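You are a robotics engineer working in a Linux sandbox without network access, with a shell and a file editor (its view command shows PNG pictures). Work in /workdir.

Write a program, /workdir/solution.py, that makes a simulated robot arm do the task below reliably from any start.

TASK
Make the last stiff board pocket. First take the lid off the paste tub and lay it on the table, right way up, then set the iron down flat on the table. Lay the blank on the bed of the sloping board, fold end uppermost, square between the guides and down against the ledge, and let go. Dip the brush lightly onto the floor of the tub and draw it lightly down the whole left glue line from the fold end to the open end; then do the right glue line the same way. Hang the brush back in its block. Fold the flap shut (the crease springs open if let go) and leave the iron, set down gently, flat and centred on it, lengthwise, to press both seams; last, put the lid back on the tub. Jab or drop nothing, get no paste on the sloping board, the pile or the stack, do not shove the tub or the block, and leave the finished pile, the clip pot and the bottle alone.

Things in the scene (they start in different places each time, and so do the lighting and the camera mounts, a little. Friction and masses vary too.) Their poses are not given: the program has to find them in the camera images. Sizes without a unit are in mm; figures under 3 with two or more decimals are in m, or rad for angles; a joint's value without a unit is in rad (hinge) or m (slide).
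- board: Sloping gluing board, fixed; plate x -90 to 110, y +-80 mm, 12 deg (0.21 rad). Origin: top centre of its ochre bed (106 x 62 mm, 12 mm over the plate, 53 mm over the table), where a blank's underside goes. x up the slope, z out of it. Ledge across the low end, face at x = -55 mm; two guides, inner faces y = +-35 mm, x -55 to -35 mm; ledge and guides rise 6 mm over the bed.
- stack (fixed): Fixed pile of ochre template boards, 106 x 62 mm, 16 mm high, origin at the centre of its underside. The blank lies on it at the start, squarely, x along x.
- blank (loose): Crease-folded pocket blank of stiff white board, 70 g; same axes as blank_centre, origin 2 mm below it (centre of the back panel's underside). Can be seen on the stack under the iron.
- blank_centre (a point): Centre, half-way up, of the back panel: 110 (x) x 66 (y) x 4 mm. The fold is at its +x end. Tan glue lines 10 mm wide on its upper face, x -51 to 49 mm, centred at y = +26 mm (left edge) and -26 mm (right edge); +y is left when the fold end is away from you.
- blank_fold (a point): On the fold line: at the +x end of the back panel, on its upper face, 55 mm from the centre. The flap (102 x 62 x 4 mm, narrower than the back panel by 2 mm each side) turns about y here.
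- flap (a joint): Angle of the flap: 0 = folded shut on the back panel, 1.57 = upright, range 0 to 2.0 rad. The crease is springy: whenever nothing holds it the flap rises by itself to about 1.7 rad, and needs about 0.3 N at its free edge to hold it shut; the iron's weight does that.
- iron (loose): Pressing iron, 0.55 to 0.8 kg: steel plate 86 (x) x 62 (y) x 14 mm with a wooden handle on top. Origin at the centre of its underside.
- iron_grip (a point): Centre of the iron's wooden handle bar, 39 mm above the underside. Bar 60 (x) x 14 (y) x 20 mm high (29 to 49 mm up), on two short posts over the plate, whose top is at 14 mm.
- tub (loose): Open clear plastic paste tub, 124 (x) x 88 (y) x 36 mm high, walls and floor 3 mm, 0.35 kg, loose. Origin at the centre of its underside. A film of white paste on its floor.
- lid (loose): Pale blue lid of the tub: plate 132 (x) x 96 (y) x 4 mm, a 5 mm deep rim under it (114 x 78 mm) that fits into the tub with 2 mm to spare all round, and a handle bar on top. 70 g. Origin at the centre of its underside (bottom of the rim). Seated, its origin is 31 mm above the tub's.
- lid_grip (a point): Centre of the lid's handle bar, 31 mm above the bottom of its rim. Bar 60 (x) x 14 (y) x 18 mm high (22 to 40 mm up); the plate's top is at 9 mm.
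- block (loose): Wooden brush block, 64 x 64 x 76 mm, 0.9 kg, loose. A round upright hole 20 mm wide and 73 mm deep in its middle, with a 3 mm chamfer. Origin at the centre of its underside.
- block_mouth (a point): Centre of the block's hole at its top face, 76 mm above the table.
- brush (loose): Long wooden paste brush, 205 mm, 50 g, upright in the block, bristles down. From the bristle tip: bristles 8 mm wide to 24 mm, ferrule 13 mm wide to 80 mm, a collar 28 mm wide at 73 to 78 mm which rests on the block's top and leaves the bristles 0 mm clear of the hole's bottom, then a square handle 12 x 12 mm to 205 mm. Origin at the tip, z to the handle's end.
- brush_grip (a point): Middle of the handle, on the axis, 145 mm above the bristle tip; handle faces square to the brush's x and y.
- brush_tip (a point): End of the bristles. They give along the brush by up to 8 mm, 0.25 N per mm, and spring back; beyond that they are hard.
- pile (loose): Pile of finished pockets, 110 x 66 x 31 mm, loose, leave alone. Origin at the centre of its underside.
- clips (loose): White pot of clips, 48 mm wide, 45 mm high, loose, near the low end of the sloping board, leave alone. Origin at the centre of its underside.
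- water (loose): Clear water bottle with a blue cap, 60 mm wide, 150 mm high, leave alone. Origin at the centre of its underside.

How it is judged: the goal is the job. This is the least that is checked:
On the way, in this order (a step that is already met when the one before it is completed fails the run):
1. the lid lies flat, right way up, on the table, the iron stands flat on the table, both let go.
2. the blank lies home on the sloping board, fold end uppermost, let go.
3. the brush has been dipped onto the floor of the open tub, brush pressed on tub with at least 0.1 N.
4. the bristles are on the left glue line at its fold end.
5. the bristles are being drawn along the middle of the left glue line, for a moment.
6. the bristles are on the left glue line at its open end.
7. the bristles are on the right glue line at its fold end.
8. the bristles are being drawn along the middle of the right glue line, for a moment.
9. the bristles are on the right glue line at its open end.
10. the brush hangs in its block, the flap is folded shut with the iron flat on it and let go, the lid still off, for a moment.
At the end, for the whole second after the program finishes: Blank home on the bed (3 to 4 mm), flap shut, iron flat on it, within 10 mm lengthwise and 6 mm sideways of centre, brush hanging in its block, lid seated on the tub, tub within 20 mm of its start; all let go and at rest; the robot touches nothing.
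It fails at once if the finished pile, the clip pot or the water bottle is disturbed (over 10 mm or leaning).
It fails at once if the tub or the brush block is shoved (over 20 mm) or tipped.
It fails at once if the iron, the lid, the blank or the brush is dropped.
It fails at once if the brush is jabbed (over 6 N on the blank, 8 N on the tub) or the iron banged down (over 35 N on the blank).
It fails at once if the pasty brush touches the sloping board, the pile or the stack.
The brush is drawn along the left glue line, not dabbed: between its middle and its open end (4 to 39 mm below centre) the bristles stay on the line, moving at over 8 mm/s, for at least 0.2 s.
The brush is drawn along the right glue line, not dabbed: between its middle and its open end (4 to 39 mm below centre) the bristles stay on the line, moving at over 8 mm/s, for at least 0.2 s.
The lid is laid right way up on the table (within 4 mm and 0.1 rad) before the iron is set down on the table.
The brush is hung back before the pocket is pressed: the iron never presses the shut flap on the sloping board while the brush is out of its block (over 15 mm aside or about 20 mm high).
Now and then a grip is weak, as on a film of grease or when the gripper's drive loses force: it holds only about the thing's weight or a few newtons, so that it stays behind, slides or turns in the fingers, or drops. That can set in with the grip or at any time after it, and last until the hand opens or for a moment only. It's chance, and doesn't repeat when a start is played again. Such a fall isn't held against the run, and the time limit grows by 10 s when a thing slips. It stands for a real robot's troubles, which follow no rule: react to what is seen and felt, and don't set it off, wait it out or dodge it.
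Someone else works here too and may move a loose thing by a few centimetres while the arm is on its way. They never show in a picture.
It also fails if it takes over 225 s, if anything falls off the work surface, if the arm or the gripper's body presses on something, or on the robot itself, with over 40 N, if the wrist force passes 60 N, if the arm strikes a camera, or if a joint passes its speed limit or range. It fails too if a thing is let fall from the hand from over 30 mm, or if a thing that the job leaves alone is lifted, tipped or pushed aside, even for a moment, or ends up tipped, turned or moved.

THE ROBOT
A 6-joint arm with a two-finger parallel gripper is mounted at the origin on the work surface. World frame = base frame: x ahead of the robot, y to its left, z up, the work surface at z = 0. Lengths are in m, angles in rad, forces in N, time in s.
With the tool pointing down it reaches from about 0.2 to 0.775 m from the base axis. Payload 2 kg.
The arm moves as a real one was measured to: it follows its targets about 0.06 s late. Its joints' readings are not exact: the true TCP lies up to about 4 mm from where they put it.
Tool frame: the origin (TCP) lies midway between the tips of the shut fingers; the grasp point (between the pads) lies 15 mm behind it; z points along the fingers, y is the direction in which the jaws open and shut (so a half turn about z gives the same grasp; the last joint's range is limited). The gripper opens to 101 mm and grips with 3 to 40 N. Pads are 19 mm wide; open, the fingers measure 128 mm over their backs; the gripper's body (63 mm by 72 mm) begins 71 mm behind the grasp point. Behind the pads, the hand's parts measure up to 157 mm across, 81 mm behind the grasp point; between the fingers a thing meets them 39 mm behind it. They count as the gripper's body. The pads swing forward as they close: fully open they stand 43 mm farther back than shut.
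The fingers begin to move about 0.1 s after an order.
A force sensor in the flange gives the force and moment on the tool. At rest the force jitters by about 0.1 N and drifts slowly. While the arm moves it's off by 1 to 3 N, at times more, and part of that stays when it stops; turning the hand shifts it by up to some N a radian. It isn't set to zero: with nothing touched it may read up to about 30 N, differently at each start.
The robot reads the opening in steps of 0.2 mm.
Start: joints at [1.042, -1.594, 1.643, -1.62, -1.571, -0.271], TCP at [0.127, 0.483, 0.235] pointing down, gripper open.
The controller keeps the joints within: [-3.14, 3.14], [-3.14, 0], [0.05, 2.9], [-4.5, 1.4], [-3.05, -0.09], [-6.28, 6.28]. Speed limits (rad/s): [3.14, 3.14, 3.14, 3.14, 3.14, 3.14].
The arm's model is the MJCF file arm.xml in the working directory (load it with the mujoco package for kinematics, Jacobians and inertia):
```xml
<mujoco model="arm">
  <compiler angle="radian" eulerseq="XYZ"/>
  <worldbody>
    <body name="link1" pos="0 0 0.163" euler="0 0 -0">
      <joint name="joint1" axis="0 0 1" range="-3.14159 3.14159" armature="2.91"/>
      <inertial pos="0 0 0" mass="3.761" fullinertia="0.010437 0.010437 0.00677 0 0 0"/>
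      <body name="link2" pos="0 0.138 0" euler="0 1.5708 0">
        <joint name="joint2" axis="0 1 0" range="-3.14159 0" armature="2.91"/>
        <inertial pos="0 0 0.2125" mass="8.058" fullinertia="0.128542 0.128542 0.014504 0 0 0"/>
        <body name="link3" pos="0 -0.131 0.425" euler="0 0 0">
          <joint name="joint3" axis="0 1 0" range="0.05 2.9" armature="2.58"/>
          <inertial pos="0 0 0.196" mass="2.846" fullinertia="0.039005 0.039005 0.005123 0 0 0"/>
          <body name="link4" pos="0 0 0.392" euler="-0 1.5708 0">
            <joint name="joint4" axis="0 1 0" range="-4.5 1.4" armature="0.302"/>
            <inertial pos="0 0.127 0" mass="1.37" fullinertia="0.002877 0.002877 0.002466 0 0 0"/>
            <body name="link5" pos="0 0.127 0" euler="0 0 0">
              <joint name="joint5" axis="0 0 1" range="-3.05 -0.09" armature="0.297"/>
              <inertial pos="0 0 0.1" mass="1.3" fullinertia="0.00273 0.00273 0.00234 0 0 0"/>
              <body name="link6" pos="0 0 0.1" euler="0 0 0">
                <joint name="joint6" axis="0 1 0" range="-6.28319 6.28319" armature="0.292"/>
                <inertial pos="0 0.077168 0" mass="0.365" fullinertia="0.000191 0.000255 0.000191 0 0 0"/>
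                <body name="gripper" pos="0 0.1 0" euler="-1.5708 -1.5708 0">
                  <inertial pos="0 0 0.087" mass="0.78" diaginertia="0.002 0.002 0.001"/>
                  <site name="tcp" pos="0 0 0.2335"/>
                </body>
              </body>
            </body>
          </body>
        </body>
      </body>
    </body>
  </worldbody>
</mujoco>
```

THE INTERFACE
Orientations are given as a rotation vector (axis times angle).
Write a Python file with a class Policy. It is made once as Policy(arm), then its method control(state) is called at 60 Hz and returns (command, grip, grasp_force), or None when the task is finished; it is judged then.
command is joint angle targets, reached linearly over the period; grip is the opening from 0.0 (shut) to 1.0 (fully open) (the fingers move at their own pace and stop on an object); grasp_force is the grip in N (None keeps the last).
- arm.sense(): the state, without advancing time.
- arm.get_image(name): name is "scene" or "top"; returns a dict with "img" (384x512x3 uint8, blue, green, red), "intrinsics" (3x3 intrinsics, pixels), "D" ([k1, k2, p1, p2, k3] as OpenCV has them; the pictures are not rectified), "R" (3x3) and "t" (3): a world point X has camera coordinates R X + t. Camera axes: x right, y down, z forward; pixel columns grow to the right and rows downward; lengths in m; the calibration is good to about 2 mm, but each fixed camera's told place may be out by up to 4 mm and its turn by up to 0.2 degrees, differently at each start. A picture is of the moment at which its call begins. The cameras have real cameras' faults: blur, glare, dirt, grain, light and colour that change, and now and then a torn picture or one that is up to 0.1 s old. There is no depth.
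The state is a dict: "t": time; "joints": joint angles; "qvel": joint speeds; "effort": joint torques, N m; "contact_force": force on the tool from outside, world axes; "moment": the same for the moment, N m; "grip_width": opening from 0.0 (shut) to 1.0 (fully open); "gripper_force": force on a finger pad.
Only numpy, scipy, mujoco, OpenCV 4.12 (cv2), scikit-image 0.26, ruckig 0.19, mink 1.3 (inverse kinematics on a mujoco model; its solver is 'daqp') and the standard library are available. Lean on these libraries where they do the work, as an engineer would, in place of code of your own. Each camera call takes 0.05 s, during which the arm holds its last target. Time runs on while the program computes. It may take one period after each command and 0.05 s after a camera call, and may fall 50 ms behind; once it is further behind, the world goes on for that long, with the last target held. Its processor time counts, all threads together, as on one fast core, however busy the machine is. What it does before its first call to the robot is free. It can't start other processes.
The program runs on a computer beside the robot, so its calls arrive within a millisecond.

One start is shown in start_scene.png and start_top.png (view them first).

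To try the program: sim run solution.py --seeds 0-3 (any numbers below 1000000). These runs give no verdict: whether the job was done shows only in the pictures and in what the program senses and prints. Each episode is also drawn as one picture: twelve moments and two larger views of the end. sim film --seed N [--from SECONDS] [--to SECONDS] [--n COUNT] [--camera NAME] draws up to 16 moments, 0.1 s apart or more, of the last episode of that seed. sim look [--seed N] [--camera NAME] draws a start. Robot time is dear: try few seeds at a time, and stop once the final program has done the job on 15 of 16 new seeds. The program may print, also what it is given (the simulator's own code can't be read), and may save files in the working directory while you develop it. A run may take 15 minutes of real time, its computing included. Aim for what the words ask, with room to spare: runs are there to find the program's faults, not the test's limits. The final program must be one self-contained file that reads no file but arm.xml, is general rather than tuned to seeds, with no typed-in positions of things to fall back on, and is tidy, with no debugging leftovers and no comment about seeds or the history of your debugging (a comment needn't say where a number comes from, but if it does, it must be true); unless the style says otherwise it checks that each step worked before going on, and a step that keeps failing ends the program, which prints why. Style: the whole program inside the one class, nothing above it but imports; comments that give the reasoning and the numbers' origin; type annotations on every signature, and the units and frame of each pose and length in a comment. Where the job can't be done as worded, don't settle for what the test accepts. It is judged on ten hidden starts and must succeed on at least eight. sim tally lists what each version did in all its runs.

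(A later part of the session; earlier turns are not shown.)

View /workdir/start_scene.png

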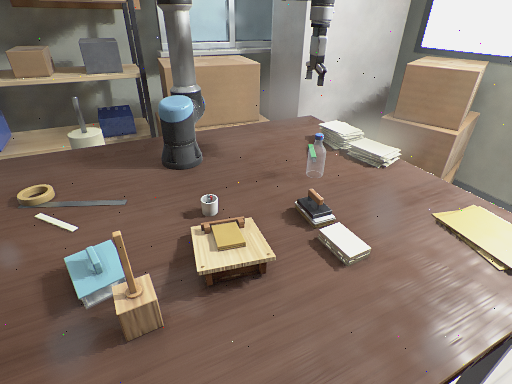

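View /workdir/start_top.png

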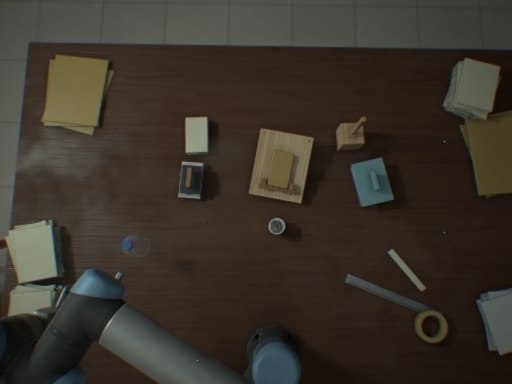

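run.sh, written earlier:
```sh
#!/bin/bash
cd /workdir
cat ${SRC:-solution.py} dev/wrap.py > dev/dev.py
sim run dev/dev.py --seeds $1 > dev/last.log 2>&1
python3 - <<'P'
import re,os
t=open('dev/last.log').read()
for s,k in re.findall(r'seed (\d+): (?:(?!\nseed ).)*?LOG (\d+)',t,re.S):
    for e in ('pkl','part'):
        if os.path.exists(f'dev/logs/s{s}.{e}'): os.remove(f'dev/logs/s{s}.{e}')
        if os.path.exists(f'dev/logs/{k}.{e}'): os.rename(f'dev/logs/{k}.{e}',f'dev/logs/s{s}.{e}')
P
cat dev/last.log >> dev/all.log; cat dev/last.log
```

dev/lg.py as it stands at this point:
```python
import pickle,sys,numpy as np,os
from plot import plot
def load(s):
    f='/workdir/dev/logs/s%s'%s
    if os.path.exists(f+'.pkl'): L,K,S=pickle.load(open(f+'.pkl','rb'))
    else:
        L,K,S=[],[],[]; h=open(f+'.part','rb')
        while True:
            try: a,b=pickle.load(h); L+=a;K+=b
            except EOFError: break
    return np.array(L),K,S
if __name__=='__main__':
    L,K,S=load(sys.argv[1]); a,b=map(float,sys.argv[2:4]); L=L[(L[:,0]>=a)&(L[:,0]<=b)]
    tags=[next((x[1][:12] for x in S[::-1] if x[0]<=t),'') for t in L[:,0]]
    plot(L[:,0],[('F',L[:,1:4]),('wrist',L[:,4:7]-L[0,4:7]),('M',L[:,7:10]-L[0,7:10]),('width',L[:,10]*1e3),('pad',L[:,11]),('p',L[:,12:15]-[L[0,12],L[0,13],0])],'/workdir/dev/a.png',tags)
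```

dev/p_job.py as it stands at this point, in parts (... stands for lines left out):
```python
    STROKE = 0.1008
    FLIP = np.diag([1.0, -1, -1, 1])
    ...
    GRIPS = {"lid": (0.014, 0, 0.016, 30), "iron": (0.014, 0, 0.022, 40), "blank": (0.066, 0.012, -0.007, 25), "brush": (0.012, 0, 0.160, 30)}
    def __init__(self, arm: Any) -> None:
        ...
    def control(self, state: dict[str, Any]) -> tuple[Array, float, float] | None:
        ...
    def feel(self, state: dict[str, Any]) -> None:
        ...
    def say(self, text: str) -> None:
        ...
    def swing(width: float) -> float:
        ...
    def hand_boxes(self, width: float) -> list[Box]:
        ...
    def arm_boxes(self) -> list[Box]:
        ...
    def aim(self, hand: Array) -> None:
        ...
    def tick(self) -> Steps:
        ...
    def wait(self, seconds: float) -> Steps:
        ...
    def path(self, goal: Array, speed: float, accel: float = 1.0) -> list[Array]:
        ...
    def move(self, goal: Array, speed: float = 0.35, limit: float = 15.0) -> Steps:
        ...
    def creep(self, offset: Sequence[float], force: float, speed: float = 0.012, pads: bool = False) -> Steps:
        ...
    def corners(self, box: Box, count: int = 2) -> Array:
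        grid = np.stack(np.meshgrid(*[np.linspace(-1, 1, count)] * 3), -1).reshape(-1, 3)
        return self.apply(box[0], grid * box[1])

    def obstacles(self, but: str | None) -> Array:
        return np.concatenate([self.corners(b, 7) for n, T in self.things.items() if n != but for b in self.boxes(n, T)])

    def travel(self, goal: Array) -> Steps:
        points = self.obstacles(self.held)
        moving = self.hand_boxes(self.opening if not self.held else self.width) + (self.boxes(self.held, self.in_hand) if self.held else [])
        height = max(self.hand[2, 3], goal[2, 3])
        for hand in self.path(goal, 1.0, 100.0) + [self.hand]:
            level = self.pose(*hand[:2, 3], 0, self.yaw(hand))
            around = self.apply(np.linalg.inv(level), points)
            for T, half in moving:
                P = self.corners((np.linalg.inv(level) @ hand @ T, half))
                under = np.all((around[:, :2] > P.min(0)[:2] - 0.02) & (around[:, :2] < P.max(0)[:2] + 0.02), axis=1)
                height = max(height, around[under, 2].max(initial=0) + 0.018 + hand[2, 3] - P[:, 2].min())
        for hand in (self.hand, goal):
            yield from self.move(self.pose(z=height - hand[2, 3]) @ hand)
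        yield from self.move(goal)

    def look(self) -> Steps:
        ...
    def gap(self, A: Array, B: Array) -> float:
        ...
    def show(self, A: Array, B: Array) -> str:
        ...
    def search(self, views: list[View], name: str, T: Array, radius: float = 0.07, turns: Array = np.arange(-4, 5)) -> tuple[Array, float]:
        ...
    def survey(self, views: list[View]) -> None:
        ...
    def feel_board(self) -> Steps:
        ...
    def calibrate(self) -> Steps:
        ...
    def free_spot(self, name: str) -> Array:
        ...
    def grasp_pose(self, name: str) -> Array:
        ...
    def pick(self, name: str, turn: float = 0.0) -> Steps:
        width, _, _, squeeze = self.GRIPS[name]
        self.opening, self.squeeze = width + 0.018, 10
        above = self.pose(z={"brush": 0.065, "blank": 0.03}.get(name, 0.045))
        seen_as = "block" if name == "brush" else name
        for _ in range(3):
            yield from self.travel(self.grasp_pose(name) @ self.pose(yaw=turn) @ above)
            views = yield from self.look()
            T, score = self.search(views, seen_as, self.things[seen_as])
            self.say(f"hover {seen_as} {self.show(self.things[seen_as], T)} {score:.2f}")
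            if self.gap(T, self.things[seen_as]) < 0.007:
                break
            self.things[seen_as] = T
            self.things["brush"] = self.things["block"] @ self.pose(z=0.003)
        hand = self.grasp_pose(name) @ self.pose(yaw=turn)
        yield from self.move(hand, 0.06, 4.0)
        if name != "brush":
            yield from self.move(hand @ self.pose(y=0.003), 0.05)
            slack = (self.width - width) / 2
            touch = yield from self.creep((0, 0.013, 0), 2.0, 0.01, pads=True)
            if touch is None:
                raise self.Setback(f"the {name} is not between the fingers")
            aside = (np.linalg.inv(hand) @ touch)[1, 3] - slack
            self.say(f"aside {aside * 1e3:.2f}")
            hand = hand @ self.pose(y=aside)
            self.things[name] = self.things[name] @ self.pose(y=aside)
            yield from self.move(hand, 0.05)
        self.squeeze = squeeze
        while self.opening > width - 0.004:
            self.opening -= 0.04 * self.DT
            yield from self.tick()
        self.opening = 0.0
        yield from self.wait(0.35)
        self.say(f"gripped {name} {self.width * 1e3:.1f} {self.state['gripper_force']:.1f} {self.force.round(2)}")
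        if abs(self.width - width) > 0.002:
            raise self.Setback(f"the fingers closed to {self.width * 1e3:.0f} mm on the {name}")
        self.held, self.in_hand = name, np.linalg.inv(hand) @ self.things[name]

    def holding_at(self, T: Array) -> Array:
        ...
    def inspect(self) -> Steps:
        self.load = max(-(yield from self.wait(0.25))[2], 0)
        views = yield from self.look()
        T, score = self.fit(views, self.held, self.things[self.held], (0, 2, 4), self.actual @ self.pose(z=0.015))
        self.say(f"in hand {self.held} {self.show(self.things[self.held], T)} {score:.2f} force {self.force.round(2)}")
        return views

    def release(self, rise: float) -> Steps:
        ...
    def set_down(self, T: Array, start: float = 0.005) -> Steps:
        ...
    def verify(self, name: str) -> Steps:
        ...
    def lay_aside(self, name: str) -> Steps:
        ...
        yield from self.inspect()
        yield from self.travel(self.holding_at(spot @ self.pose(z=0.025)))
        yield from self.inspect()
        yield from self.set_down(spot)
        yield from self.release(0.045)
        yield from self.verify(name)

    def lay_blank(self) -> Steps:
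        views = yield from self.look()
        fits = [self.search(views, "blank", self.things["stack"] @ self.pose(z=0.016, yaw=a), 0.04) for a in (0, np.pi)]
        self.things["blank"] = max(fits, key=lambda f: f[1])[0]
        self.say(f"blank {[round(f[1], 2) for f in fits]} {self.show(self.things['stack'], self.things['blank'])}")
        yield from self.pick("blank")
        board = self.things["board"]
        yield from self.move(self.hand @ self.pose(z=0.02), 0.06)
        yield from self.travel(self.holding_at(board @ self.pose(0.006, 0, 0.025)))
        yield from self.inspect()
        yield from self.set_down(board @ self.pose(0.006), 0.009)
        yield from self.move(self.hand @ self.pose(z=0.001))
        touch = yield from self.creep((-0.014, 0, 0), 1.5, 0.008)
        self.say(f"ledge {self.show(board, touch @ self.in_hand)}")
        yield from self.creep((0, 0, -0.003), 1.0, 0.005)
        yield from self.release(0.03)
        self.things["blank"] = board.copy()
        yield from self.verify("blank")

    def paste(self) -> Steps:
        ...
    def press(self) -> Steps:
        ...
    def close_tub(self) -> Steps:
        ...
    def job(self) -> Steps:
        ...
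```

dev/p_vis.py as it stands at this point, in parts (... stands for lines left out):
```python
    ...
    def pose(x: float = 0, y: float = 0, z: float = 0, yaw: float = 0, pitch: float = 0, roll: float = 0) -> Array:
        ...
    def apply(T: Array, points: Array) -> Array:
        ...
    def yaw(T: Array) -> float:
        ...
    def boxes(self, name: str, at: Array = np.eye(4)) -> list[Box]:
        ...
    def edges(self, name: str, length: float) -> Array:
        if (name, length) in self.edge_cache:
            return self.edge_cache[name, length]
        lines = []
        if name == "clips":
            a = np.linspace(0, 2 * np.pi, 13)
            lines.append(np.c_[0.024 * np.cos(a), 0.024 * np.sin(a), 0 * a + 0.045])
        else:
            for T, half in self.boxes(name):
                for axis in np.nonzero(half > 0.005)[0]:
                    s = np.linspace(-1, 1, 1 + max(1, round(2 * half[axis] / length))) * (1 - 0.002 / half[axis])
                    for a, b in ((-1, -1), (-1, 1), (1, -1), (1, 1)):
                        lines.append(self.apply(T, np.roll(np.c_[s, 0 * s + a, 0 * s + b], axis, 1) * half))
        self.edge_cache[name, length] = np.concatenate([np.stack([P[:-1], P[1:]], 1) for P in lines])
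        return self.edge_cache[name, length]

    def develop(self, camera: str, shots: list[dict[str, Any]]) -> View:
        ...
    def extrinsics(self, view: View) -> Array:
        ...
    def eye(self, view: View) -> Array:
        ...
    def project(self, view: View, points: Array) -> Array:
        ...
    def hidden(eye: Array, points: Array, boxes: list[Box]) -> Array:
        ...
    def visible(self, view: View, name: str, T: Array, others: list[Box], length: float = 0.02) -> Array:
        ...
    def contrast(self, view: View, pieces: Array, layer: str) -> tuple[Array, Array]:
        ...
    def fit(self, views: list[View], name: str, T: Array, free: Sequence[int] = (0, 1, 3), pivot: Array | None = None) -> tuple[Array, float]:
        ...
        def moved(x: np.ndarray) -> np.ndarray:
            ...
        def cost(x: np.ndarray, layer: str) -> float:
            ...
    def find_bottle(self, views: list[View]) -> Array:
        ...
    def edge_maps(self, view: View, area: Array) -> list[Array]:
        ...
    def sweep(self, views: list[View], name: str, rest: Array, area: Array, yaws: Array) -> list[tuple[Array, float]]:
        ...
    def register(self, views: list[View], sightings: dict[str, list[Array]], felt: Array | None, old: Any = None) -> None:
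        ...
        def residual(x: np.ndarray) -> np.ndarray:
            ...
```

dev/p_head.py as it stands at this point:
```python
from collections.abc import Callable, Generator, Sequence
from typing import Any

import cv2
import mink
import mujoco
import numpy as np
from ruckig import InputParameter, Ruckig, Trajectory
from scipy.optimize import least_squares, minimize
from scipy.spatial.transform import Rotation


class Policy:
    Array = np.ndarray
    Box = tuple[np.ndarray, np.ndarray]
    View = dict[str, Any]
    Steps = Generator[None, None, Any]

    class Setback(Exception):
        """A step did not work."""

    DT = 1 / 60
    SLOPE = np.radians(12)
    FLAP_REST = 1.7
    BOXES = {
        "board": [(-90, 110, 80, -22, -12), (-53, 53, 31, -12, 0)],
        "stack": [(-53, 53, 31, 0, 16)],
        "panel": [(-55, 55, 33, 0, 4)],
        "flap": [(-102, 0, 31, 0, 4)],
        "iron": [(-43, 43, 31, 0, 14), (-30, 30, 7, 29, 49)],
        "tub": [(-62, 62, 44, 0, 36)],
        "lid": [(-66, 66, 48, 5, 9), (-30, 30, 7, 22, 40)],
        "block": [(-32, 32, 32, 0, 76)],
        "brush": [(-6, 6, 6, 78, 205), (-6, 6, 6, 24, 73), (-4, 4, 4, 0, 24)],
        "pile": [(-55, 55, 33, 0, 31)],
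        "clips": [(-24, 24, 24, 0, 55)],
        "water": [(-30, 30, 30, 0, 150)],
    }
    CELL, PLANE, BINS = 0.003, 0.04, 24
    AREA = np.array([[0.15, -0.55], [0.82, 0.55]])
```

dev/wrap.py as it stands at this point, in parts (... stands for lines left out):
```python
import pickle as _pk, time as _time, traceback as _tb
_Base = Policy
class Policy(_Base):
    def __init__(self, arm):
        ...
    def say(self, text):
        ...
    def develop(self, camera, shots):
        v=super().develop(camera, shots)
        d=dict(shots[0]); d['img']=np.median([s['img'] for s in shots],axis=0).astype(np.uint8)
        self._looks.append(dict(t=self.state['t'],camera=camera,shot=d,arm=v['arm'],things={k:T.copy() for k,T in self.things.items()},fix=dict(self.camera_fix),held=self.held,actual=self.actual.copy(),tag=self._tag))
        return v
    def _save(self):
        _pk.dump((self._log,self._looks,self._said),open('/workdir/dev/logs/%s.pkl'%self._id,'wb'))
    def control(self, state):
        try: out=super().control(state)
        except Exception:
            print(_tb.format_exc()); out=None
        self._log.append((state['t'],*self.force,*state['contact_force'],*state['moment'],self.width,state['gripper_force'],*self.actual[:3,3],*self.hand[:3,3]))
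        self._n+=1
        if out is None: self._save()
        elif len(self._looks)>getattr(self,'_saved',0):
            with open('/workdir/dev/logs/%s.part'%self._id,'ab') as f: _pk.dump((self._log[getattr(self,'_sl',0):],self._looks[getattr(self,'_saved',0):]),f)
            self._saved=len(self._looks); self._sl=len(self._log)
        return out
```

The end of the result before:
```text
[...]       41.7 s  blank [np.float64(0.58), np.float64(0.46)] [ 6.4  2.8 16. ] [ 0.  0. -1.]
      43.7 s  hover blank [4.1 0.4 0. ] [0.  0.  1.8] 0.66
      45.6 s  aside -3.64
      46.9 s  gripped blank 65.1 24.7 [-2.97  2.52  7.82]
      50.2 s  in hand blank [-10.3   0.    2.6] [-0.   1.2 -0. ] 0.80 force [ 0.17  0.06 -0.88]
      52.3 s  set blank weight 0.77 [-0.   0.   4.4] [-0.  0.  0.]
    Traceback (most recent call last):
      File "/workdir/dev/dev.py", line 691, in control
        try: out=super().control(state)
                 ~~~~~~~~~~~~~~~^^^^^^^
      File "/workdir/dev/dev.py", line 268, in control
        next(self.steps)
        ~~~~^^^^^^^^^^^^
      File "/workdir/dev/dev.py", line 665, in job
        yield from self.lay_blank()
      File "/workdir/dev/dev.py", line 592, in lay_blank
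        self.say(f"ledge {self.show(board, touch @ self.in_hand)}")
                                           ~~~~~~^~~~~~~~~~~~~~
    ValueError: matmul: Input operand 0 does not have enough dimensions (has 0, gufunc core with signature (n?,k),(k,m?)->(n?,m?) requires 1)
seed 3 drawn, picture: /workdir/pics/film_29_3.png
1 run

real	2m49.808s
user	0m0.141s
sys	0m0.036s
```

```bash
cd /workdir/dev; cat > ov.py <<'E'
import sys,os
from lg import *
exec(open(os.environ.get('SRC','/workdir/solution.py')).read())
def views(p,K,i):
    out=[]
    for k in K[2*i:2*i+2]:
        p.things=dict(k['things']); p.camera_fix=dict(k['fix']); p.arm_boxes=lambda k=k:k['arm']; p.actual=k['actual']; p.held=k['held']
        v=p.develop(k['camera'],[k['shot']]); v['raw']=cv2.undistort(k['shot']['img'],k['shot']['intrinsics'],np.array(k['shot']['D'])); out.append(v)
    return out
def crop(p,v,centre,draw,r=45,Z=400):
    c=p.project(v,centre); z=Z/(2*r); A=np.array([[z,0,Z/2-z*c[0]],[0,z,Z/2-z*c[1]]])
    im=cv2.warpAffine(v['raw'],A,(Z,Z),flags=cv2.INTER_CUBIC)
    for n,T in draw:
        E=p.visible(v,n,T,v['arm'])
        if len(E): cv2.polylines(im,((p.project(v,p.apply(T,E))*z+A[:,2])*16).astype(np.int32),False,(0,255,0),1,cv2.LINE_AA,4)
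    return im
def mk():
    os.chdir('/workdir'); p=Policy(None); os.chdir('/workdir/dev'); return p
if __name__=='__main__':
    L,K,S=load(sys.argv[1]); p=mk(); ims=[]
    for a in sys.argv[2:]:
        t,n=a.split(':')[:2]; i=int(np.argmin([abs(k['t']-float(t)) for k in K[::2]])); V=views(p,K,i)
        T=p.things[n]; d=[] if a.count(':')>1 else [(n,T)]
        row=[crop(p,v,T[:3,3]+[0,0,.03],d,r=40 if v['camera']=='top' else 55) for v in V]
        cv2.putText(row[0],'%s %.1f'%(n,K[2*i]['t']),(5,15),0,.5,(0,255,255)); ims.append(np.hstack(row))
    if len(ims)%2: ims.append(0*ims[0])
    cv2.imwrite('b.png',np.vstack([np.hstack(ims[i:i+2]) for i in range(0,len(ims),2)]))
E
SRC=base.py python3 ov.py 3 29:tub 29:tub:x 35:iron 41.3:stack 43.5:blank 50:blank 37.7:iron 41:iron; python3 lg.py 3 41 56
```

View /workdir/dev/b.png

View /workdir/dev/a.png

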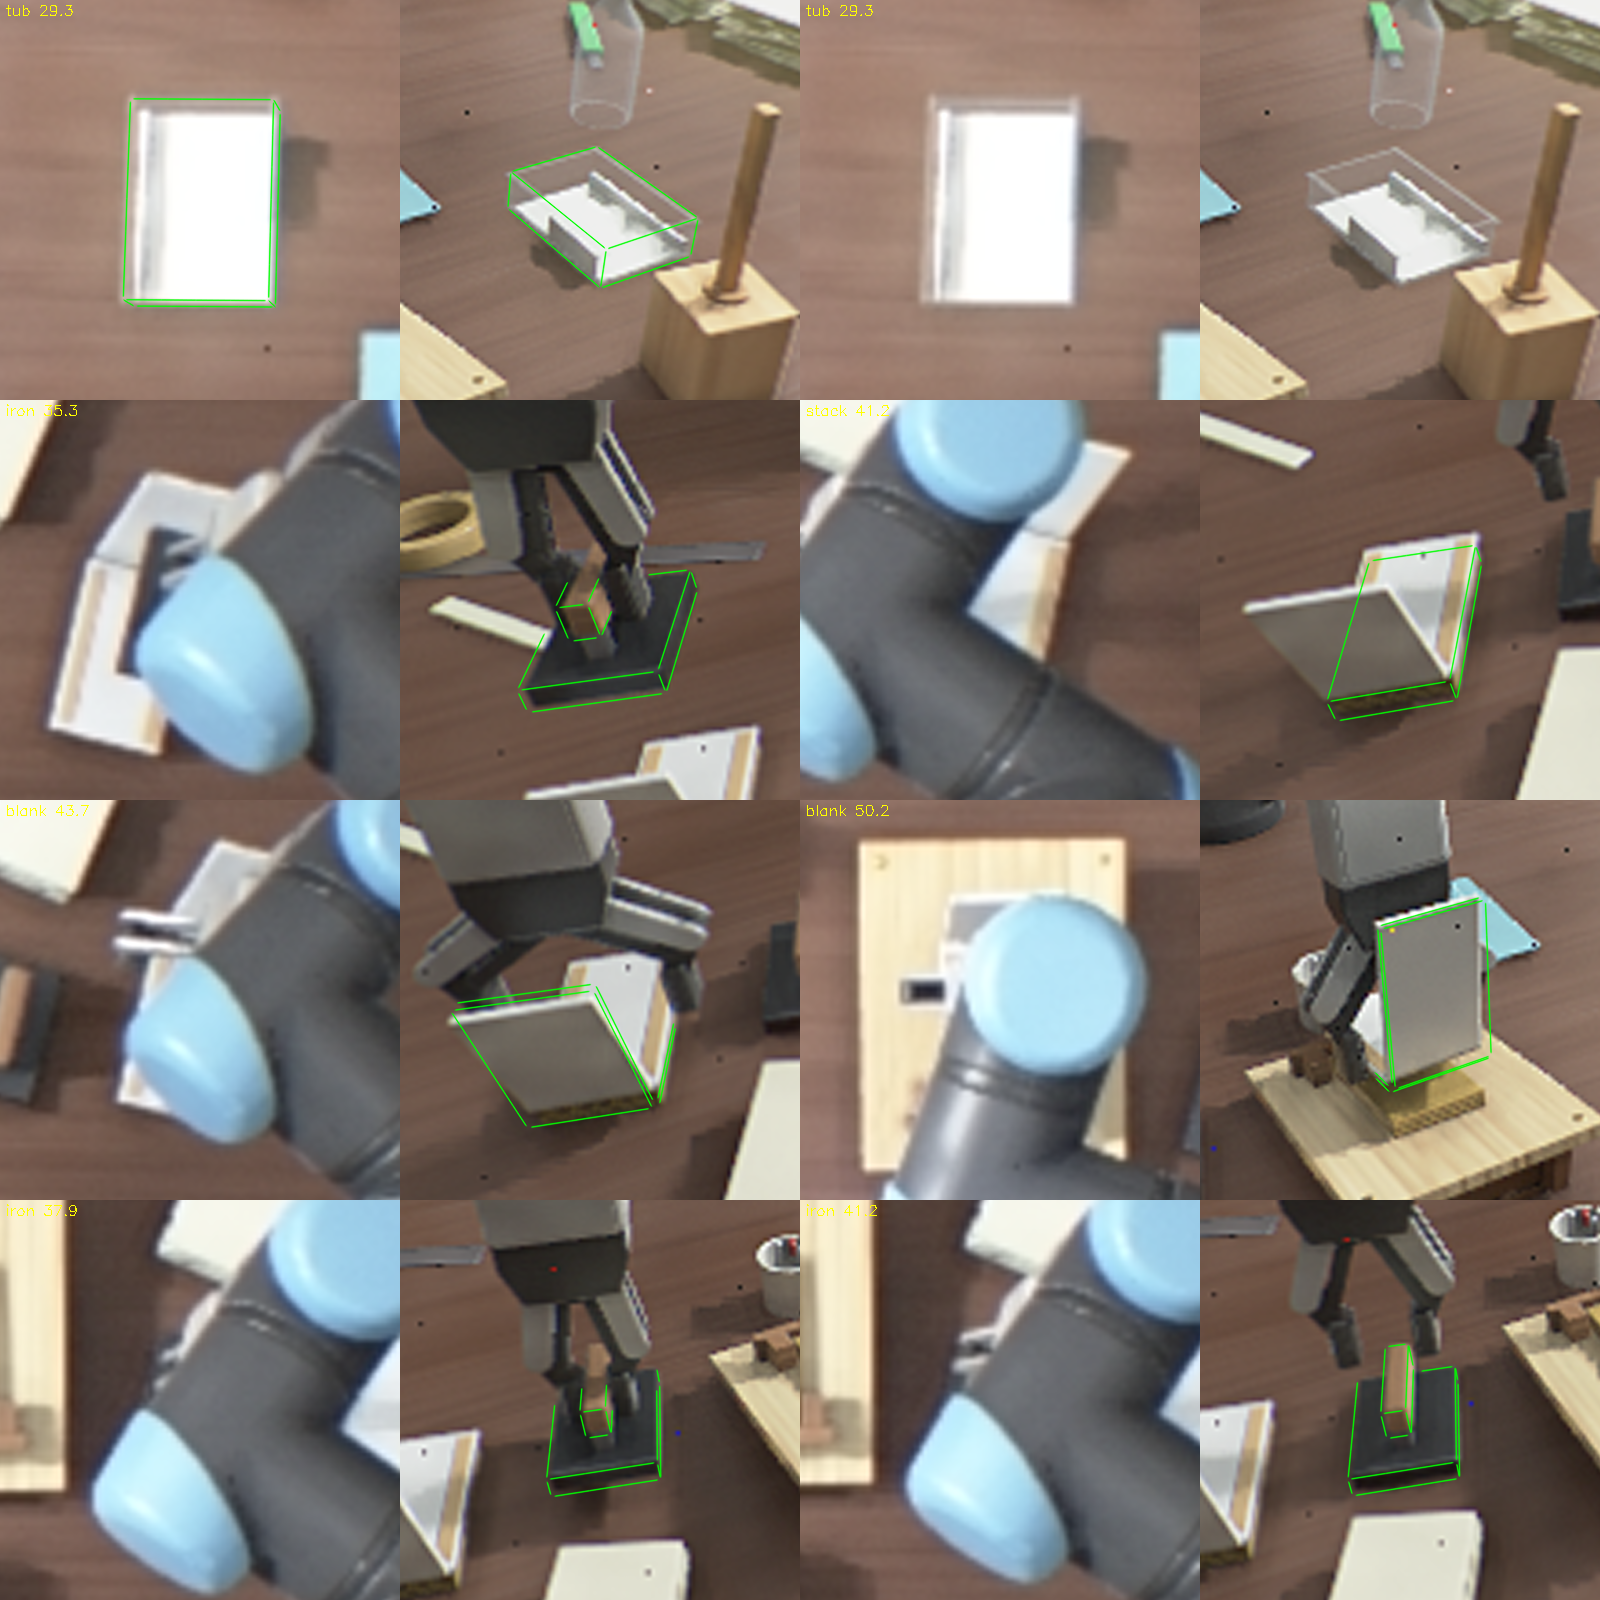

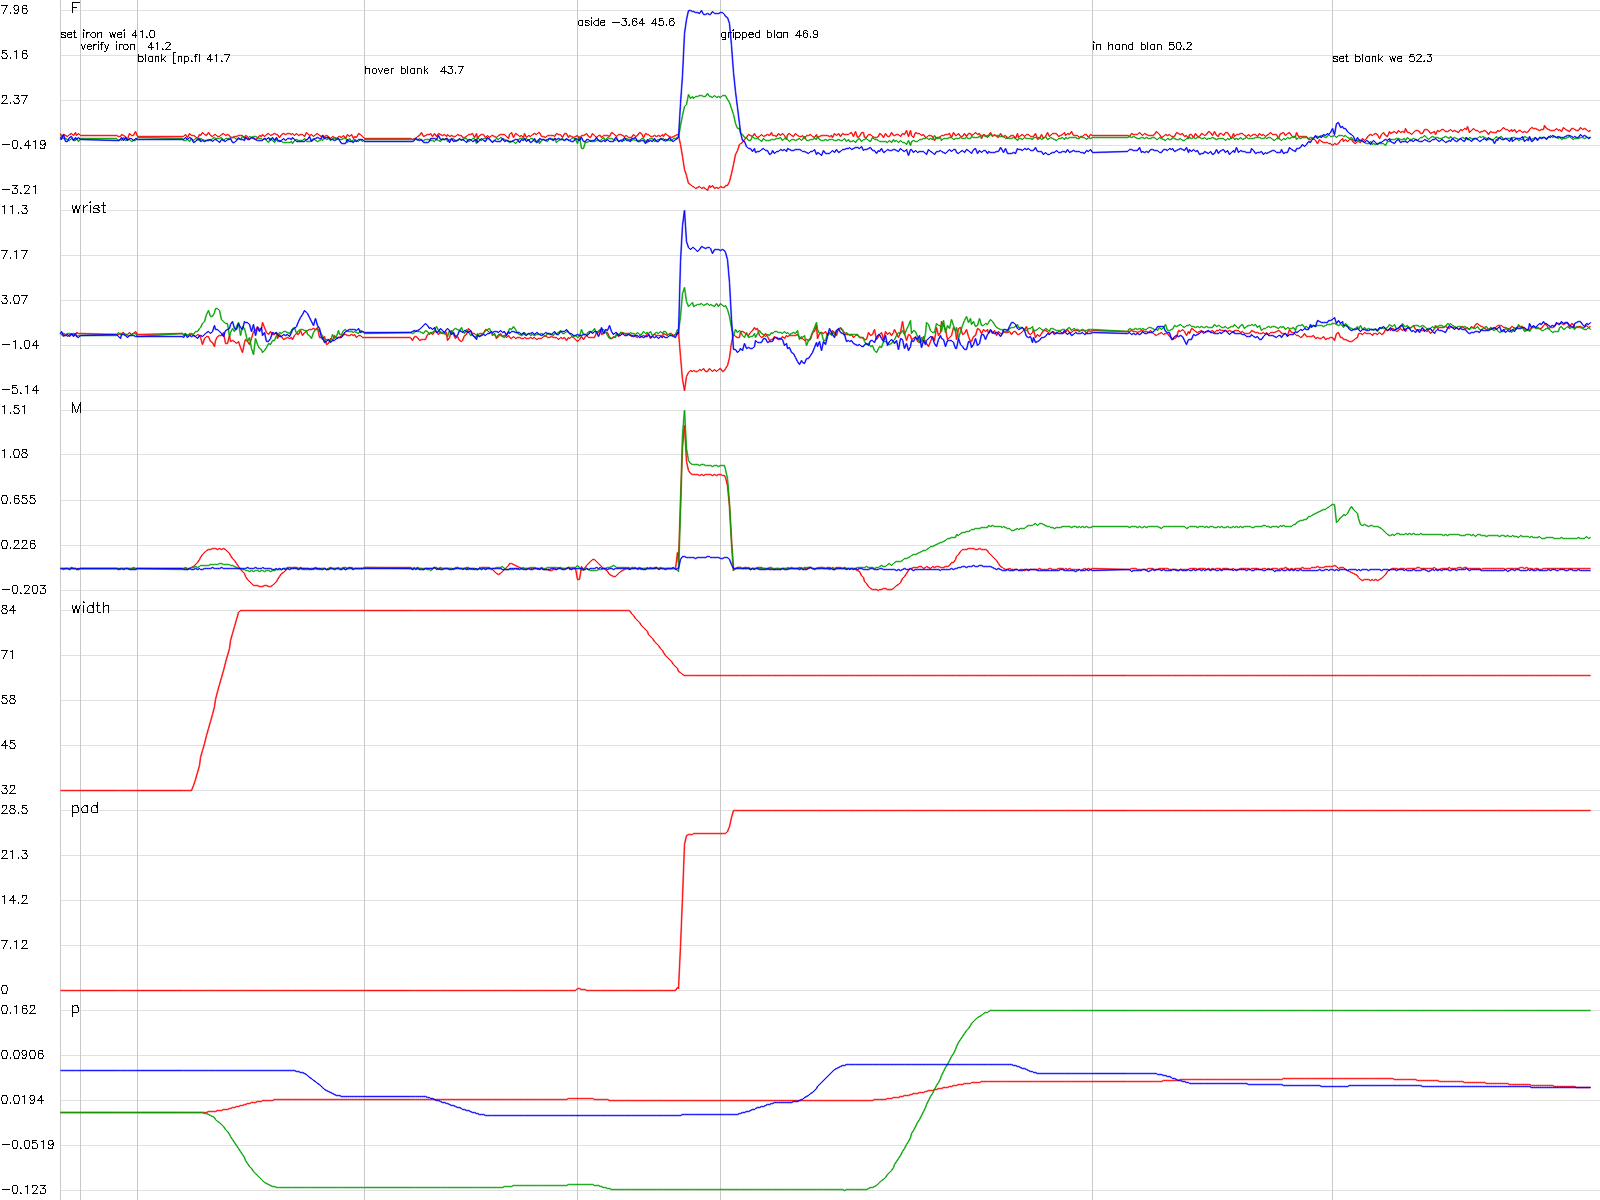

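```bash
cd /workdir/dev; cat > t3.py <<'E'
from ov import *
np.set_printoptions(suppress=True,precision=2)
L,K,S=load(3);p=mk()
print([round(k['t'],1) for k in K[::2]])
for t,T0 in ((35,'stack'),(37.9,'stack'),(43.6,'stack'),(50,'blank')):
    i=int(np.argmin([abs(k['t']-t) for k in K[::2]])); V=views(p,K,i)
    T=p.things[T0]@p.pose(z=.016 if T0=='stack' else 0); p.things.pop('stack')
    for a in np.arange(1.5,2.0,.05):
        p.FLAP_REST=a; p.edge_cache={}
        F,s=p.fit(V,'blank',T); print(t,round(a,2),p.show(T,F),round(s,3))
i=np.where((L[:-1,11]==0)&(L[1:,11]>0))[0]
for j in i: print(L[j,0].round(2),L[j:j+8,10]*1e3,L[j:j+8,11])
E
SRC=base.py python3 t3.py
```

```text
[0.2, 15.5, 20.4, 22.8, 26.3, 29.3, 35.3, 37.9, 41.2, 41.7, 43.7, 50.2]
35 1.5 [-4.4  3.3  0. ] [0.  0.  4.7] 0.555
35 1.55 [-4.8  1.6  0. ] [0.  0.  2.1] 0.572
35 1.6 [-4.7  1.9  0. ] [0.  0.  3.5] 0.587
35 1.65 [-4.  -0.4  0. ] [ 0.   0.  -1.9] 0.607
35 1.7 [0.1 0.6 0. ] [ 0.   0.  -0.6] 0.566
35 1.75 [-2.6  0.4  0. ] [ 0.   0.  -0.9] 0.709
35 1.8 [-2.6  0.5  0. ] [ 0.   0.  -0.6] 0.792
35 1.85 [-4.2  0.7  0. ] [0.  0.  0.2] 0.808
35 1.9 [-7.2  0.5  0. ] [0.  0.  0.2] 0.758
35 1.95 [-8.3  0.5  0. ] [0.  0.  0.9] 0.65
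37.9 1.5 [-3.9 -0.2  0. ] [0. 0. 1.] 0.515
37.9 1.55 [-3.  -0.5  0. ] [ 0.  0. -3.] 0.546
37.9 1.6 [-3.3 -0.9  0. ] [ 0.   0.  -2.3] 0.569
37.9 1.65 [-3.8 -0.9  0. ] [ 0.   0.  -2.5] 0.59
37.9 1.7 [10.4 -0.6  0. ] [0.  0.  2.5] 0.619
37.9 1.75 [ 0.3 -0.2  0. ] [ 0.   0.  -0.3] 0.648
37.9 1.8 [-2.3  0.1  0. ] [ 0.   0.  -0.3] 0.774
37.9 1.85 [-1.4  0.8  0. ] [0.  0.  1.5] 0.739
37.9 1.9 [-5.3  0.5  0. ] [0. 0. 1.] 0.776
37.9 1.95 [-11.9  -0.2   0. ] [ 0.   0.  -0.2] 0.654
43.6 1.5 [-4.4 -1.2  0. ] [ 0.   0.  18.9] 0.553
43.6 1.55 [-4.9 -0.5  0. ] [0. 0. 9.] 0.533
43.6 1.6 [-4.1 -2.6  0. ] [ 0.   0.  -2.9] 0.596
43.6 1.65 [3.9 6.9 0. ] [ 0.   0.  -8.4] 0.477
43.6 1.7 [10.5  3.   0. ] [0.  0.  0.8] 0.655
43.6 1.75 [4.6 1.1 0. ] [0.  0.  0.5] 0.697
43.6 1.8 [1.3 4.7 0. ] [ 0.   0.  -2.7] 0.76
43.6 1.85 [-0.9  2.3  0. ] [ 0.   0.  -0.5] 0.708
43.6 1.9 [-7.4  0.2  0. ] [0.  0.  0.3] 0.736
43.6 1.95 [-11.7   1.    0. ] [ 0.   0.  -0.9] 0.618
50 1.5 [ 7.5 -1.  -0. ] [-0.  -0.  -0.3] 0.568
50 1.55 [ 5.2 -2.8 -0. ] [-0.  -0.   0.3] 0.624
50 1.6 [ 4.3  0.9 -0. ] [-0. -0. -2.] 0.609
50 1.65 [-8.7  0.6 -0. ] [-0.   0.   0.7] 0.729
50 1.7 [ 0.4 -5.2 -0. ] [ 0.  -0.   0.8] 0.649
50 1.75 [-12.9   0.5  -0. ] [-0.  -0.  -0.2] 0.801
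50 1.8 [-14.1   2.5  -0. ] [-0. -0. -2.] 0.773
50 1.85 [  6.3 -14.3  -0. ] [ 0.  -0.   2.6] 0.472
50 1.9 [  3.8 -17.2  -0. ] [-0.  -0.   4.2] 0.449
50 1.95 [  4.2 -18.4  -0. ] [-0.  -0.   3.7] 0.441
7.1 [-0. -0.  0.  0.  0. -0. -0. -0.] [0.   0.07 3.95 4.12 1.25 0.06 0.   0.  ]
9.45 [-0. -0. -0. -0. -0. -0. -0.  0.] [0.   0.7  1.49 1.43 0.82 0.48 0.34 0.28]
11.15 [-0. -0. -0. -0. -0. -0. -0. -0.] [0.   0.48 1.01 1.16 0.71 0.47 0.38 0.32]
12.75 [-0. -0. -0. -0. -0. -0. -0. -0.] [0.   0.   0.65 1.13 1.29 0.83 0.54 0.36]
17.95 [31.96 31.96 31.96 31.96 31.96 31.96 31.96 31.96] [0.   0.   0.18 0.18 0.17 0.02 0.   0.  ]
18.87 [14.96 14.28 13.77 13.6  13.26 13.09 13.09 13.09] [ 0.    0.19  6.1  12.78 19.72 25.55 25.63 25.62]
31.56 [31.96 31.96 31.96 31.96 31.96 31.96 31.96 31.96] [0.   0.49 0.99 1.16 0.77 0.4  0.16 0.  ]
32.46 [14.96 14.28 13.94 13.6  13.43 13.26 12.92 12.92] [ 0.    0.19  6.89 13.9  20.86 27.82 34.08 34.01]
45.58 [83.98 83.98 83.98 83.98 83.98 83.98 83.98 83.98] [0.   0.23 0.18 0.16 0.1  0.   0.   0.  ]
46.47 [67.66 66.98 66.3  65.79 65.45 65.11 65.11 65.11] [ 0.    0.33  0.25  6.9  14.64 23.08 24.37 24.65]
```

```bash
cd /workdir/dev; python3 - <<'E'
s=open('p_job.py').read()
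s=s.replace('''    def lay_blank(self) -> Steps:
        views = yield from self.look()
        fits = [self.search(views, "blank", self.things["stack"] @ self.pose(z=0.016, yaw=a), 0.04) for a in (0, np.pi)]
        self.things["blank"] = max(fits, key=lambda f: f[1])[0]
''','''    def step_aside(self, T: Array) -> Steps:
        points = self.corners((self.pose(*T[:3, 3], self.yaw(T)), np.array([0.07, 0.055, 0.02])), 3)
        arm = self.arm_boxes()
        for turn in sorted(np.arange(-1.2, 1.3, 0.1), key=abs):
            base = self.pose(yaw=turn)
            goal = base @ self.hand
            if abs(np.arctan2(goal[1, 3], goal[0, 3])) < 1.2 and not any(self.hidden(self.eye(v), points, [(base @ B, h) for B, h in arm]).any() for v in self.first_views):
                goal[2, 3] = max(goal[2, 3], self.headroom([goal]))
                self.say(f"aside turn {turn:.1f}")
                yield from self.travel(goal)
                return

    def lay_blank(self) -> Steps:
        yield from self.step_aside(self.things["stack"])
        views = yield from self.look()
        fits = [self.search(views, "blank", self.things["stack"] @ self.pose(z=0.016, yaw=a), 0.04) for a in (0, np.pi)]
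        self.things["blank"] = max(fits, key=lambda f: f[1])[0]
        self.things["blank"] = self.fit(views, "blank", self.things["blank"])[0]
''')
a=s.index('    def travel('); b=s.index('        for hand in (self.hand, goal):')
s=s[:a]+'''    def headroom(self, hands: list[Array]) -> float:
        points = self.obstacles(self.held)
        moving = self.hand_boxes(self.opening if not self.held else self.width) + (self.boxes(self.held, self.in_hand) if self.held else [])
        height = 0.0
        for hand in hands:
            level = self.pose(*hand[:2, 3], 0, self.yaw(hand))
            around = self.apply(np.linalg.inv(level), points)
            for T, half in moving:
                P = self.corners((np.linalg.inv(level) @ hand @ T, half))
                under = np.all((around[:, :2] > P.min(0)[:2] - 0.02) & (around[:, :2] < P.max(0)[:2] + 0.02), axis=1)
                height = max(height, around[under, 2].max(initial=0) + 0.018 + hand[2, 3] - P[:, 2].min())
        return height

    def travel(self, goal: Array) -> Steps:
        height = max(self.hand[2, 3], goal[2, 3], self.headroom(self.path(goal, 1.0, 100.0) + [self.hand]))
'''+s[b:]
s=s.replace('(0, 2, 4), self.actual','(2, 4), self.actual')
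s=s.replace("0.006, 0, 0.025","0.008, 0, 0.025").replace("self.pose(0.006), 0.009","self.pose(0.008), 0.008").replace("(-0.014, 0, 0)","(-0.018, 0, 0)")
s=s.replace("if self.gap(T, self.things[seen_as]) < 0.007:","if self.gap(T, self.things[seen_as]) < 0.012:")
open('p_job.py','w').write(s)
s=open('p_vis.py').read()
s=s.replace('''            for T, half in self.boxes(name):
''','''            for T, half in self.boxes(name):
                if name == "blank" and length < 0.03 and T[2, 3] > 0.02:
                    T, half = T @ self.pose(x=0.036), half * [0.3, 1, 1]
''')
open('p_vis.py','w').write(s)
s=open('p_head.py').read().replace("FLAP_REST = 1.7","FLAP_REST = 1.8");open('p_head.py','w').write(s)
s=open('wrap.py').read()
s=s.replace("    def _save(self):\n","    def _save(self):\n        print('wall',round(_time.time()-int(self._id)/1000),'in control',round(self._w),'looks',len(self._looks))\n").replace("        try: out=super().control(state)\n","        t0=_time.time()\n        try: out=super().control(state)\n").replace("        self._n+=1\n","        self._w=getattr(self,'_w',0)+_time.time()-t0\n")
open('wrap.py','w').write(s)
E
cat p_head.py p_vis.py p_job.py > base.py; time SRC=dev/base.py ./run.sh 3-5
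```

```text
seed 3: ran (134.08 s, 3.5 s of it while the program computed)
  peaks (forces smoothed over 0.04 s; joint_speed as a share of its limit): {'wrist_N': 11.33, 'joint_speed': 0.37}
  printed:
    LOG 1799218362875
       5.3 s  drive [[2.87, 2.97, 2.04, 0.27, 0.23, 0.26], [-0.84, -0.83, -0.57, -0.08, -0.12, -0.07]]
      12.9 s  touches [[-25.0, -0.0, 0.67], [-47.51, -0.0, 3.17], [-44.51, 19.51, 3.17], [-44.51, -23.65, 3.17]]
      13.3 s  z 0.0002 board [ 0.532 -0.019] 0.03 lid [0.463 0.27 ] 0.02 block [0.641 0.225] -0.16 iron [ 0.501 -0.297] -0.25 pile [ 0.641 -0.213] -0.40 clips [ 0.387 -0.018] 0.05 water [0.304 0.393] 0.00 brush [0.641 0.225] -0.16 tub [0.463 0.27 ] 0.02 stack [ 0.501 -0.297] -0.25
      15.7 s  hover lid [-1.2 -0.7  0. ] [ 0.   0.  -0.7] 0.79
      18.1 s  aside -0.97
      19.4 s  gripped lid 13.1 25.6 [-1.11 -0.09  3.35]
      20.5 s  in hand lid [ 0.1  0.  -0.4] [-0.  -0.3 -0. ] 0.78 force [ 0.2   0.05 -0.84]
      22.9 s  in hand lid [ 0.   0.  -1.7] [-0.  -0.1  0. ] 0.85 force [ 0.3   0.02 -0.71]
      25.2 s  set lid weight 0.83 [-0.   0.  -0.4] [0. 0. 0.]
      26.4 s  verify lid [ 1.5 -0.8 -0. ] [0.  0.  0.2] 0.81
      29.4 s  hover iron [-0.4  0.1  0. ] [ 0.   0.  -0.3] 0.70
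      31.6 s  aside -2.30
      32.9 s  gripped iron 12.9 34.1 [-1.43  0.24  3.21]
      35.4 s  in hand iron [-3.6 -0.   1.9] [-0.   5.8  0. ] 0.59 force [ 0.09 -0.18 -7.21]
      37.9 s  in hand iron [-2.7 -0.   3.3] [-0.   4.3 -0. ] 0.66 force [ 0.15 -0.09 -7.19]
      40.0 s  set iron weight 7.19 [-0.5  0.3  0.3] [0.  0.1 0. ]
      41.2 s  verify iron [-1.6  2.2  0. ] [-0.  -0.   0.3] 0.73
      41.2 s  aside turn -0.5
      43.0 s  blank [np.float64(0.74), np.float64(0.68)] [-6.2 -0.1 16. ] [0.  0.  0.8]
      45.3 s  hover blank [ 0.7 -0.3  0. ] [0.  0.  1.1] 0.65
      47.5 s  aside -1.14
      48.7 s  gripped blank 65.1 25.1 [-2.65  2.27  6.79]
      52.0 s  in hand blank [-0.3  0.  -4.3] [-0.  -3.9 -0. ] 0.60 force [ 0.18 -0.08 -0.7 ]
      54.8 s  set blank weight 0.75 [-0.1  0.   0.2] [-0.  0. -0.]
      56.4 s  ledge [-0.6  0.   1.3] [ 0. -0.  0.]
      58.0 s  verify blank [-2.1  0.   0. ] [ 0.   0.  -0.5] 0.69
      60.9 s  hover block [ 0.  -0.2  0. ] [0.  0.  1.7] 0.64
      63.5 s  gripped brush 11.2 25.9 [-0.69 -0.18  1.46]
      65.1 s  in hand brush [-7.9 -0.   1.6] [0.  2.6 0. ] 0.50 force [ 0.45  0.07 -0.35]
      67.5 s  in hand brush [-4.2 -0.  12.2] [-0.   1.4 -0. ] 0.56 force [ 0.09  0.01 -0.52]
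      67.5 s  tub [-3.2  0.8  0. ] [ 0.   0.  -1.5] 0.59
      70.4 s  dip [-0.  -0.  -3.2] [-0.  0. -0.] [0.08 0.06 0.15]
      73.2 s  in hand brush [-0.8 -0.   0.4] [-0.   0.3  0. ] 0.62 force [ 0.17 -0.03 -0.47]
      75.9 s  line [-0.   0.  -3.2] [ 0.  0. -0.] [ 0.09 -0.05  0.14]
      79.3 s  end [0.35 0.   0.19]
      79.7 s  in hand brush [-0.1  0.   2. ] [ 0.  0. -0.] 0.62 force [0.39 0.11 0.19]
      82.7 s  in hand brush [-4.2 -0.  12.1] [-0.   1.4  0. ] 0.56 force [ 0.24  0.04 -0.49]
      82.7 s  tub [-3.3  0.9  0. ] [ 0.   0.  -1.6] 0.59
      85.5 s  dip [-0.   0.  -2.6] [ 0.  0. -0.] [0.08 0.05 0.  ]
      88.5 s  in hand brush [-1.8  0.  -2.4] [-0.   0.6 -0. ] 0.61 force [ 0.18  0.02 -0.57]
      91.2 s  line [-0.   0.  -3.5] [ 0.  0. -0.] [ 0.05 -0.03  0.23]
      94.6 s  end [ 0.35 -0.01  0.2 ]
      95.0 s  in hand brush [-0.1  0.   1.8] [-0.  0. -0.] 0.60 force [ 0.47 -0.03  0.23]
      98.4 s  in hand brush [-7.8  0.   1.4] [ 0.   2.5 -0. ] 0.51 force [ 0.4   0.12 -0.49]
     101.2 s  hung [-0.  -0.1  0.1] [-0. -0. -0.]
     102.6 s  verify block [ 0.2 -0.5  0. ] [0.  0.  1.9] 0.64
     105.8 s  hover iron [-1.2  2.2  0. ] [-0.  -0.   0.4] 0.74
     108.4 s  aside 0.20
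     109.6 s  gripped iron 12.9 34.0 [-2.2   0.84  4.84]
     113.4 s  in hand iron [-2.5  0.   2.3] [0. 4. 0.] 0.61 force [ 0.34 -0.06 -7.19]
     117.7 s  set iron weight 7.21 [-0.8  0.2  0.3] [ 0.   0.1 -0. ]
     118.9 s  verify iron [-4.7 -0.6  0. ] [-0.   0.   0.2] 0.71
     121.6 s  hover lid [ 1.7 -1.   0. ] [-0.  -0.   0.4] 0.82
     124.1 s  aside 0.19
     125.4 s  gripped lid 13.3 25.0 [-4.05  0.56  8.5 ]
     128.2 s  in hand lid [ 0.1  0.  -0.8] [ 0.  -0.2  0. ] 0.77 force [ 0.26  0.2  -0.81]
     131.1 s  set lid weight 0.75 [-0.  -0.   0.4] [-0.  0.  0.]
     132.3 s  verify lid [ 1.   0.2 -0. ] [-0.  -0.  -0.1] 0.78
    wall 410 in control 124 looks 58
seed 4: ran (23.9 s, 1.55 s of it while the program computed)
  peaks (forces smoothed over 0.04 s; joint_speed as a share of its limit): {'wrist_N': 36.87, 'joint_speed': 0.29}
  printed:
    LOG 1799218363258
       4.9 s  drive [[2.87, 2.97, 2.04, 0.3, 0.14, 0.25], [-0.84, -0.84, -0.57, -0.08, -0.16, -0.07]]
      11.9 s  touches [[-25.0, -0.0, -0.44], [-41.84, -0.0, 2.07], [-38.84, 18.52, 2.07], [-38.84, -24.5, 2.07]]
      12.4 s  z 0.0003 board [ 0.558 -0.001] -0.17 lid [0.49  0.267] -0.02 block [ 0.644 -0.204] 0.38 iron [ 0.503 -0.276] -0.22 pile [0.65  0.203] 0.16 clips [0.386 0.011] 0.10 water [0.303 0.394] 0.00 brush [ 0.644 -0.204] 0.38 tub [0.49  0.267] -0.02 stack [ 0.503 -0.276] -0.22
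      14.7 s  hover lid [-1.9  0.9  0. ] [ 0.   0.  -0.2] 0.74
      17.1 s  aside -0.63
      18.4 s  gripped lid 13.8 4.7 [0.21 0.35 0.32]
      19.5 s  in hand lid [  0.    0.  -18.2] [-0. -0.  0.] 0.75 force [0.42 0.28 0.28]
      21.1 s  stopped: the hand met something on its way
    wall 88 in control 25 looks 8
seed 5: ran (137.49 s, 3.57 s of it while the program computed)
  peaks (forces smoothed over 0.04 s; joint_speed as a share of its limit): {'wrist_N': 10.1, 'joint_speed': 0.54}
  printed:
    LOG 1799218362944
       5.1 s  drive [[2.87, 2.97, 2.05, 0.28, 0.16, 0.22], [-0.84, -0.83, -0.57, -0.08, -0.13, -0.07]]
      12.4 s  touches [[-24.99, -0.0, 0.37], [-45.5, -0.0, 2.87], [-42.5, 18.34, 2.87], [-42.5, -24.84, 2.88]]
      12.8 s  z 0.0004 board [0.554 0.016] -0.09 lid [ 0.461 -0.251] -0.18 block [0.639 0.224] -0.07 iron [0.46  0.266] -0.31 pile [ 0.65  -0.207] 0.05 clips [0.366 0.027] 0.06 water [0.315 0.383] 0.00 brush [0.639 0.224] -0.07 tub [ 0.461 -0.251] -0.18 stack [0.46  0.266] -0.31
      15.0 s  hover lid [ 0.5 -0.   0. ] [0.  0.  0.3] 0.74
      17.5 s  aside -0.80
      18.8 s  gripped lid 13.1 25.6 [-0.66  0.7   3.45]
      19.9 s  in hand lid [-0.3  0.  -0.7] [-0.   0.6 -0. ] 0.73 force [ 0.19 -0.09 -0.73]
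      22.2 s  in hand lid [-1.4  0.   1.8] [ 0.   2.6 -0. ] 0.86 force [ 0.15 -0.06 -0.87]
      24.6 s  set lid weight 0.87 [-0.   0.  -0.3] [0. 0. 0.]
      25.8 s  verify lid [ 0.4 -0.3  0. ] [ 0.  -0.   0.4] 0.82
      28.8 s  hover iron [-0.4 -0.3  0. ] [ 0.  0. -1.] 0.71
      31.3 s  aside 0.20
      32.6 s  gripped iron 12.9 34.0 [-1.79 -0.3   3.72]
      35.1 s  in hand iron [-6.2  0.   2.2] [ 0.   9.8 -0. ] 0.70 force [ 0.24  0.09 -6.49]
      37.6 s  in hand iron [ 0.2 -0.  -1.9] [ 0.  -0.3 -0. ] 0.65 force [ 0.3   0.09 -6.66]
      39.8 s  set iron weight 6.66 [-0.4 -0.2  0.2] [-0.   0.1  0. ]
      41.0 s  verify iron [ 2.9 -1.9  0. ] [ 0.  -0.   1.5] 0.67
      41.0 s  aside turn -0.2
      42.5 s  blank [np.float64(0.75), np.float64(0.73)] [ 1.6  0.8 16. ] [ 0.   0.  -0.6]
      44.8 s  hover blank [-1.2 -0.3  0. ] [0.  0.  0.6] 0.74
      47.2 s  aside 0.69
      48.4 s  gripped blank 65.1 24.7 [-3.69 -1.15  7.76]
      51.7 s  in hand blank [ 1.   0.  10.3] [-0.  9.  0.] 0.63 force [ 0.27  0.04 -0.78]
      54.4 s  set blank weight 0.82 [-0.1 -0.   0.5] [-0.  0.  0.]
      56.3 s  ledge [-2.5 -0.   1.6] [-0. -0. -0.]
      57.9 s  verify blank [-3.1 -0.3  0. ] [-0.  -0.   1.7] 0.67
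      60.9 s  hover block [-0.3  0.3  0. ] [ 0.   0.  -0.4] 0.74
      63.4 s  gripped brush 11.2 25.8 [-0.31 -0.17  1.63]
      65.0 s  in hand brush [ 5.4  0.  -1.3] [ 0.  -1.8  0. ] 0.58 force [ 0.36  0.07 -0.41]
      68.5 s  in hand brush [-1.1  0.  -1.8] [-0.   0.4 -0. ] 0.71 force [ 0.26 -0.11 -0.55]
      68.5 s  tub [-0.8 -2.3  0. ] [ 0.   0.  -0.7] 0.70
      71.4 s  dip [-0.  -0.  -3.6] [-0.  0. -0.] [ 0.1  -0.05  0.24]
      74.3 s  in hand brush [ 0.1  0.  -3.9] [-0. -0. -0.] 0.68 force [ 0.3  -0.   -0.35]
      77.0 s  line [ 0.   0.  -3.1] [ 0. -0.  0.] [0.08 0.08 0.22]
      80.4 s  end [0.31 0.01 0.12]
      80.8 s  in hand brush [4.7 0.  4. ] [-0.  -1.5  0. ] 0.65 force [ 0.37 -0.03  0.21]
      83.9 s  in hand brush [-0.8  0.  -2. ] [-0.   0.3 -0. ] 0.71 force [ 0.13 -0.01 -0.79]
      83.9 s  tub [-0.8 -2.4  0. ] [ 0.   0.  -0.7] 0.70
      86.8 s  dip [-0.   0.  -3.5] [ 0.  0. -0.] [ 0.12 -0.04  0.27]
      89.6 s  in hand brush [-1.6  0.   3.7] [0.  0.5 0. ] 0.63 force [ 0.32  0.   -0.56]
      92.3 s  line [ 0.   0.  -3.1] [ 0. -0.  0.] [0.03 0.02 0.16]
      95.6 s  end [ 0.3  -0.03  0.16]
      96.1 s  in hand brush [0.4 0.  0.8] [-0.  -0.1 -0. ] 0.73 force [0.34 0.14 0.13]
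      99.3 s  in hand brush [ 0.8 -0.  -5.6] [-0.  -0.3  0. ] 0.58 force [ 0.29  0.09 -0.47]
     102.2 s  hung [-0.  -0.   0.1] [-0. -0. -0.]
     103.5 s  verify block [ 0.  -0.2  0. ] [ 0.   0.  -0.5] 0.71
     106.6 s  hover iron [ 2.7 -6.2  0. ] [ 0.  -0.  11.6] 0.58
     107.8 s  hover iron [1.4 5.4 0. ] [  0.    0.  -15.4] 0.64
     109.2 s  hover iron [ 0.6  0.2 -0. ] [-0.  -0.  -0.9] 0.62
     111.7 s  aside 0.18
     112.9 s  gripped iron 13.3 32.9 [-1.27  1.08  7.02]
     117.0 s  in hand iron [ 1.1  0.  -0.6] [-0.  -1.8 -0. ] 0.73 force [ 0.33  0.1  -6.67]
     121.1 s  set iron weight 6.53 [-0.8  0.1  0.8] [ 0.   0.1 -0. ]
     122.3 s  verify iron [-1.8  0.2 -0. ] [-0.   0.   0.7] 0.74
     125.1 s  hover lid [ 0.5 -0.2  0. ] [ 0.  -0.   0.5] 0.82
     127.6 s  aside 0.19
     128.9 s  gripped lid 13.3 25.0 [-2.61  3.13  8.53]
     131.6 s  in hand lid [-0.3 -0.  -0.2] [-0.   0.6  0. ] 0.71 force [ 0.24 -0.14 -0.77]
     134.6 s  set lid weight 0.75 [-0.   0.   0.4] [0. 0. 0.]
     135.8 s  verify lid [0.5 1.3 0. ] [0.  0.  0.5] 0.74
    wall 434 in control 139 looks 62
seed 3 drawn, picture: /workdir/pics/film_32_3.png
seed 4 drawn, picture: /workdir/pics/film_32_4.png
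seed 5 drawn, picture: /workdir/pics/film_32_5.png
3 run

real	7m25.856s
user	0m0.111s
sys	0m0.065s
```

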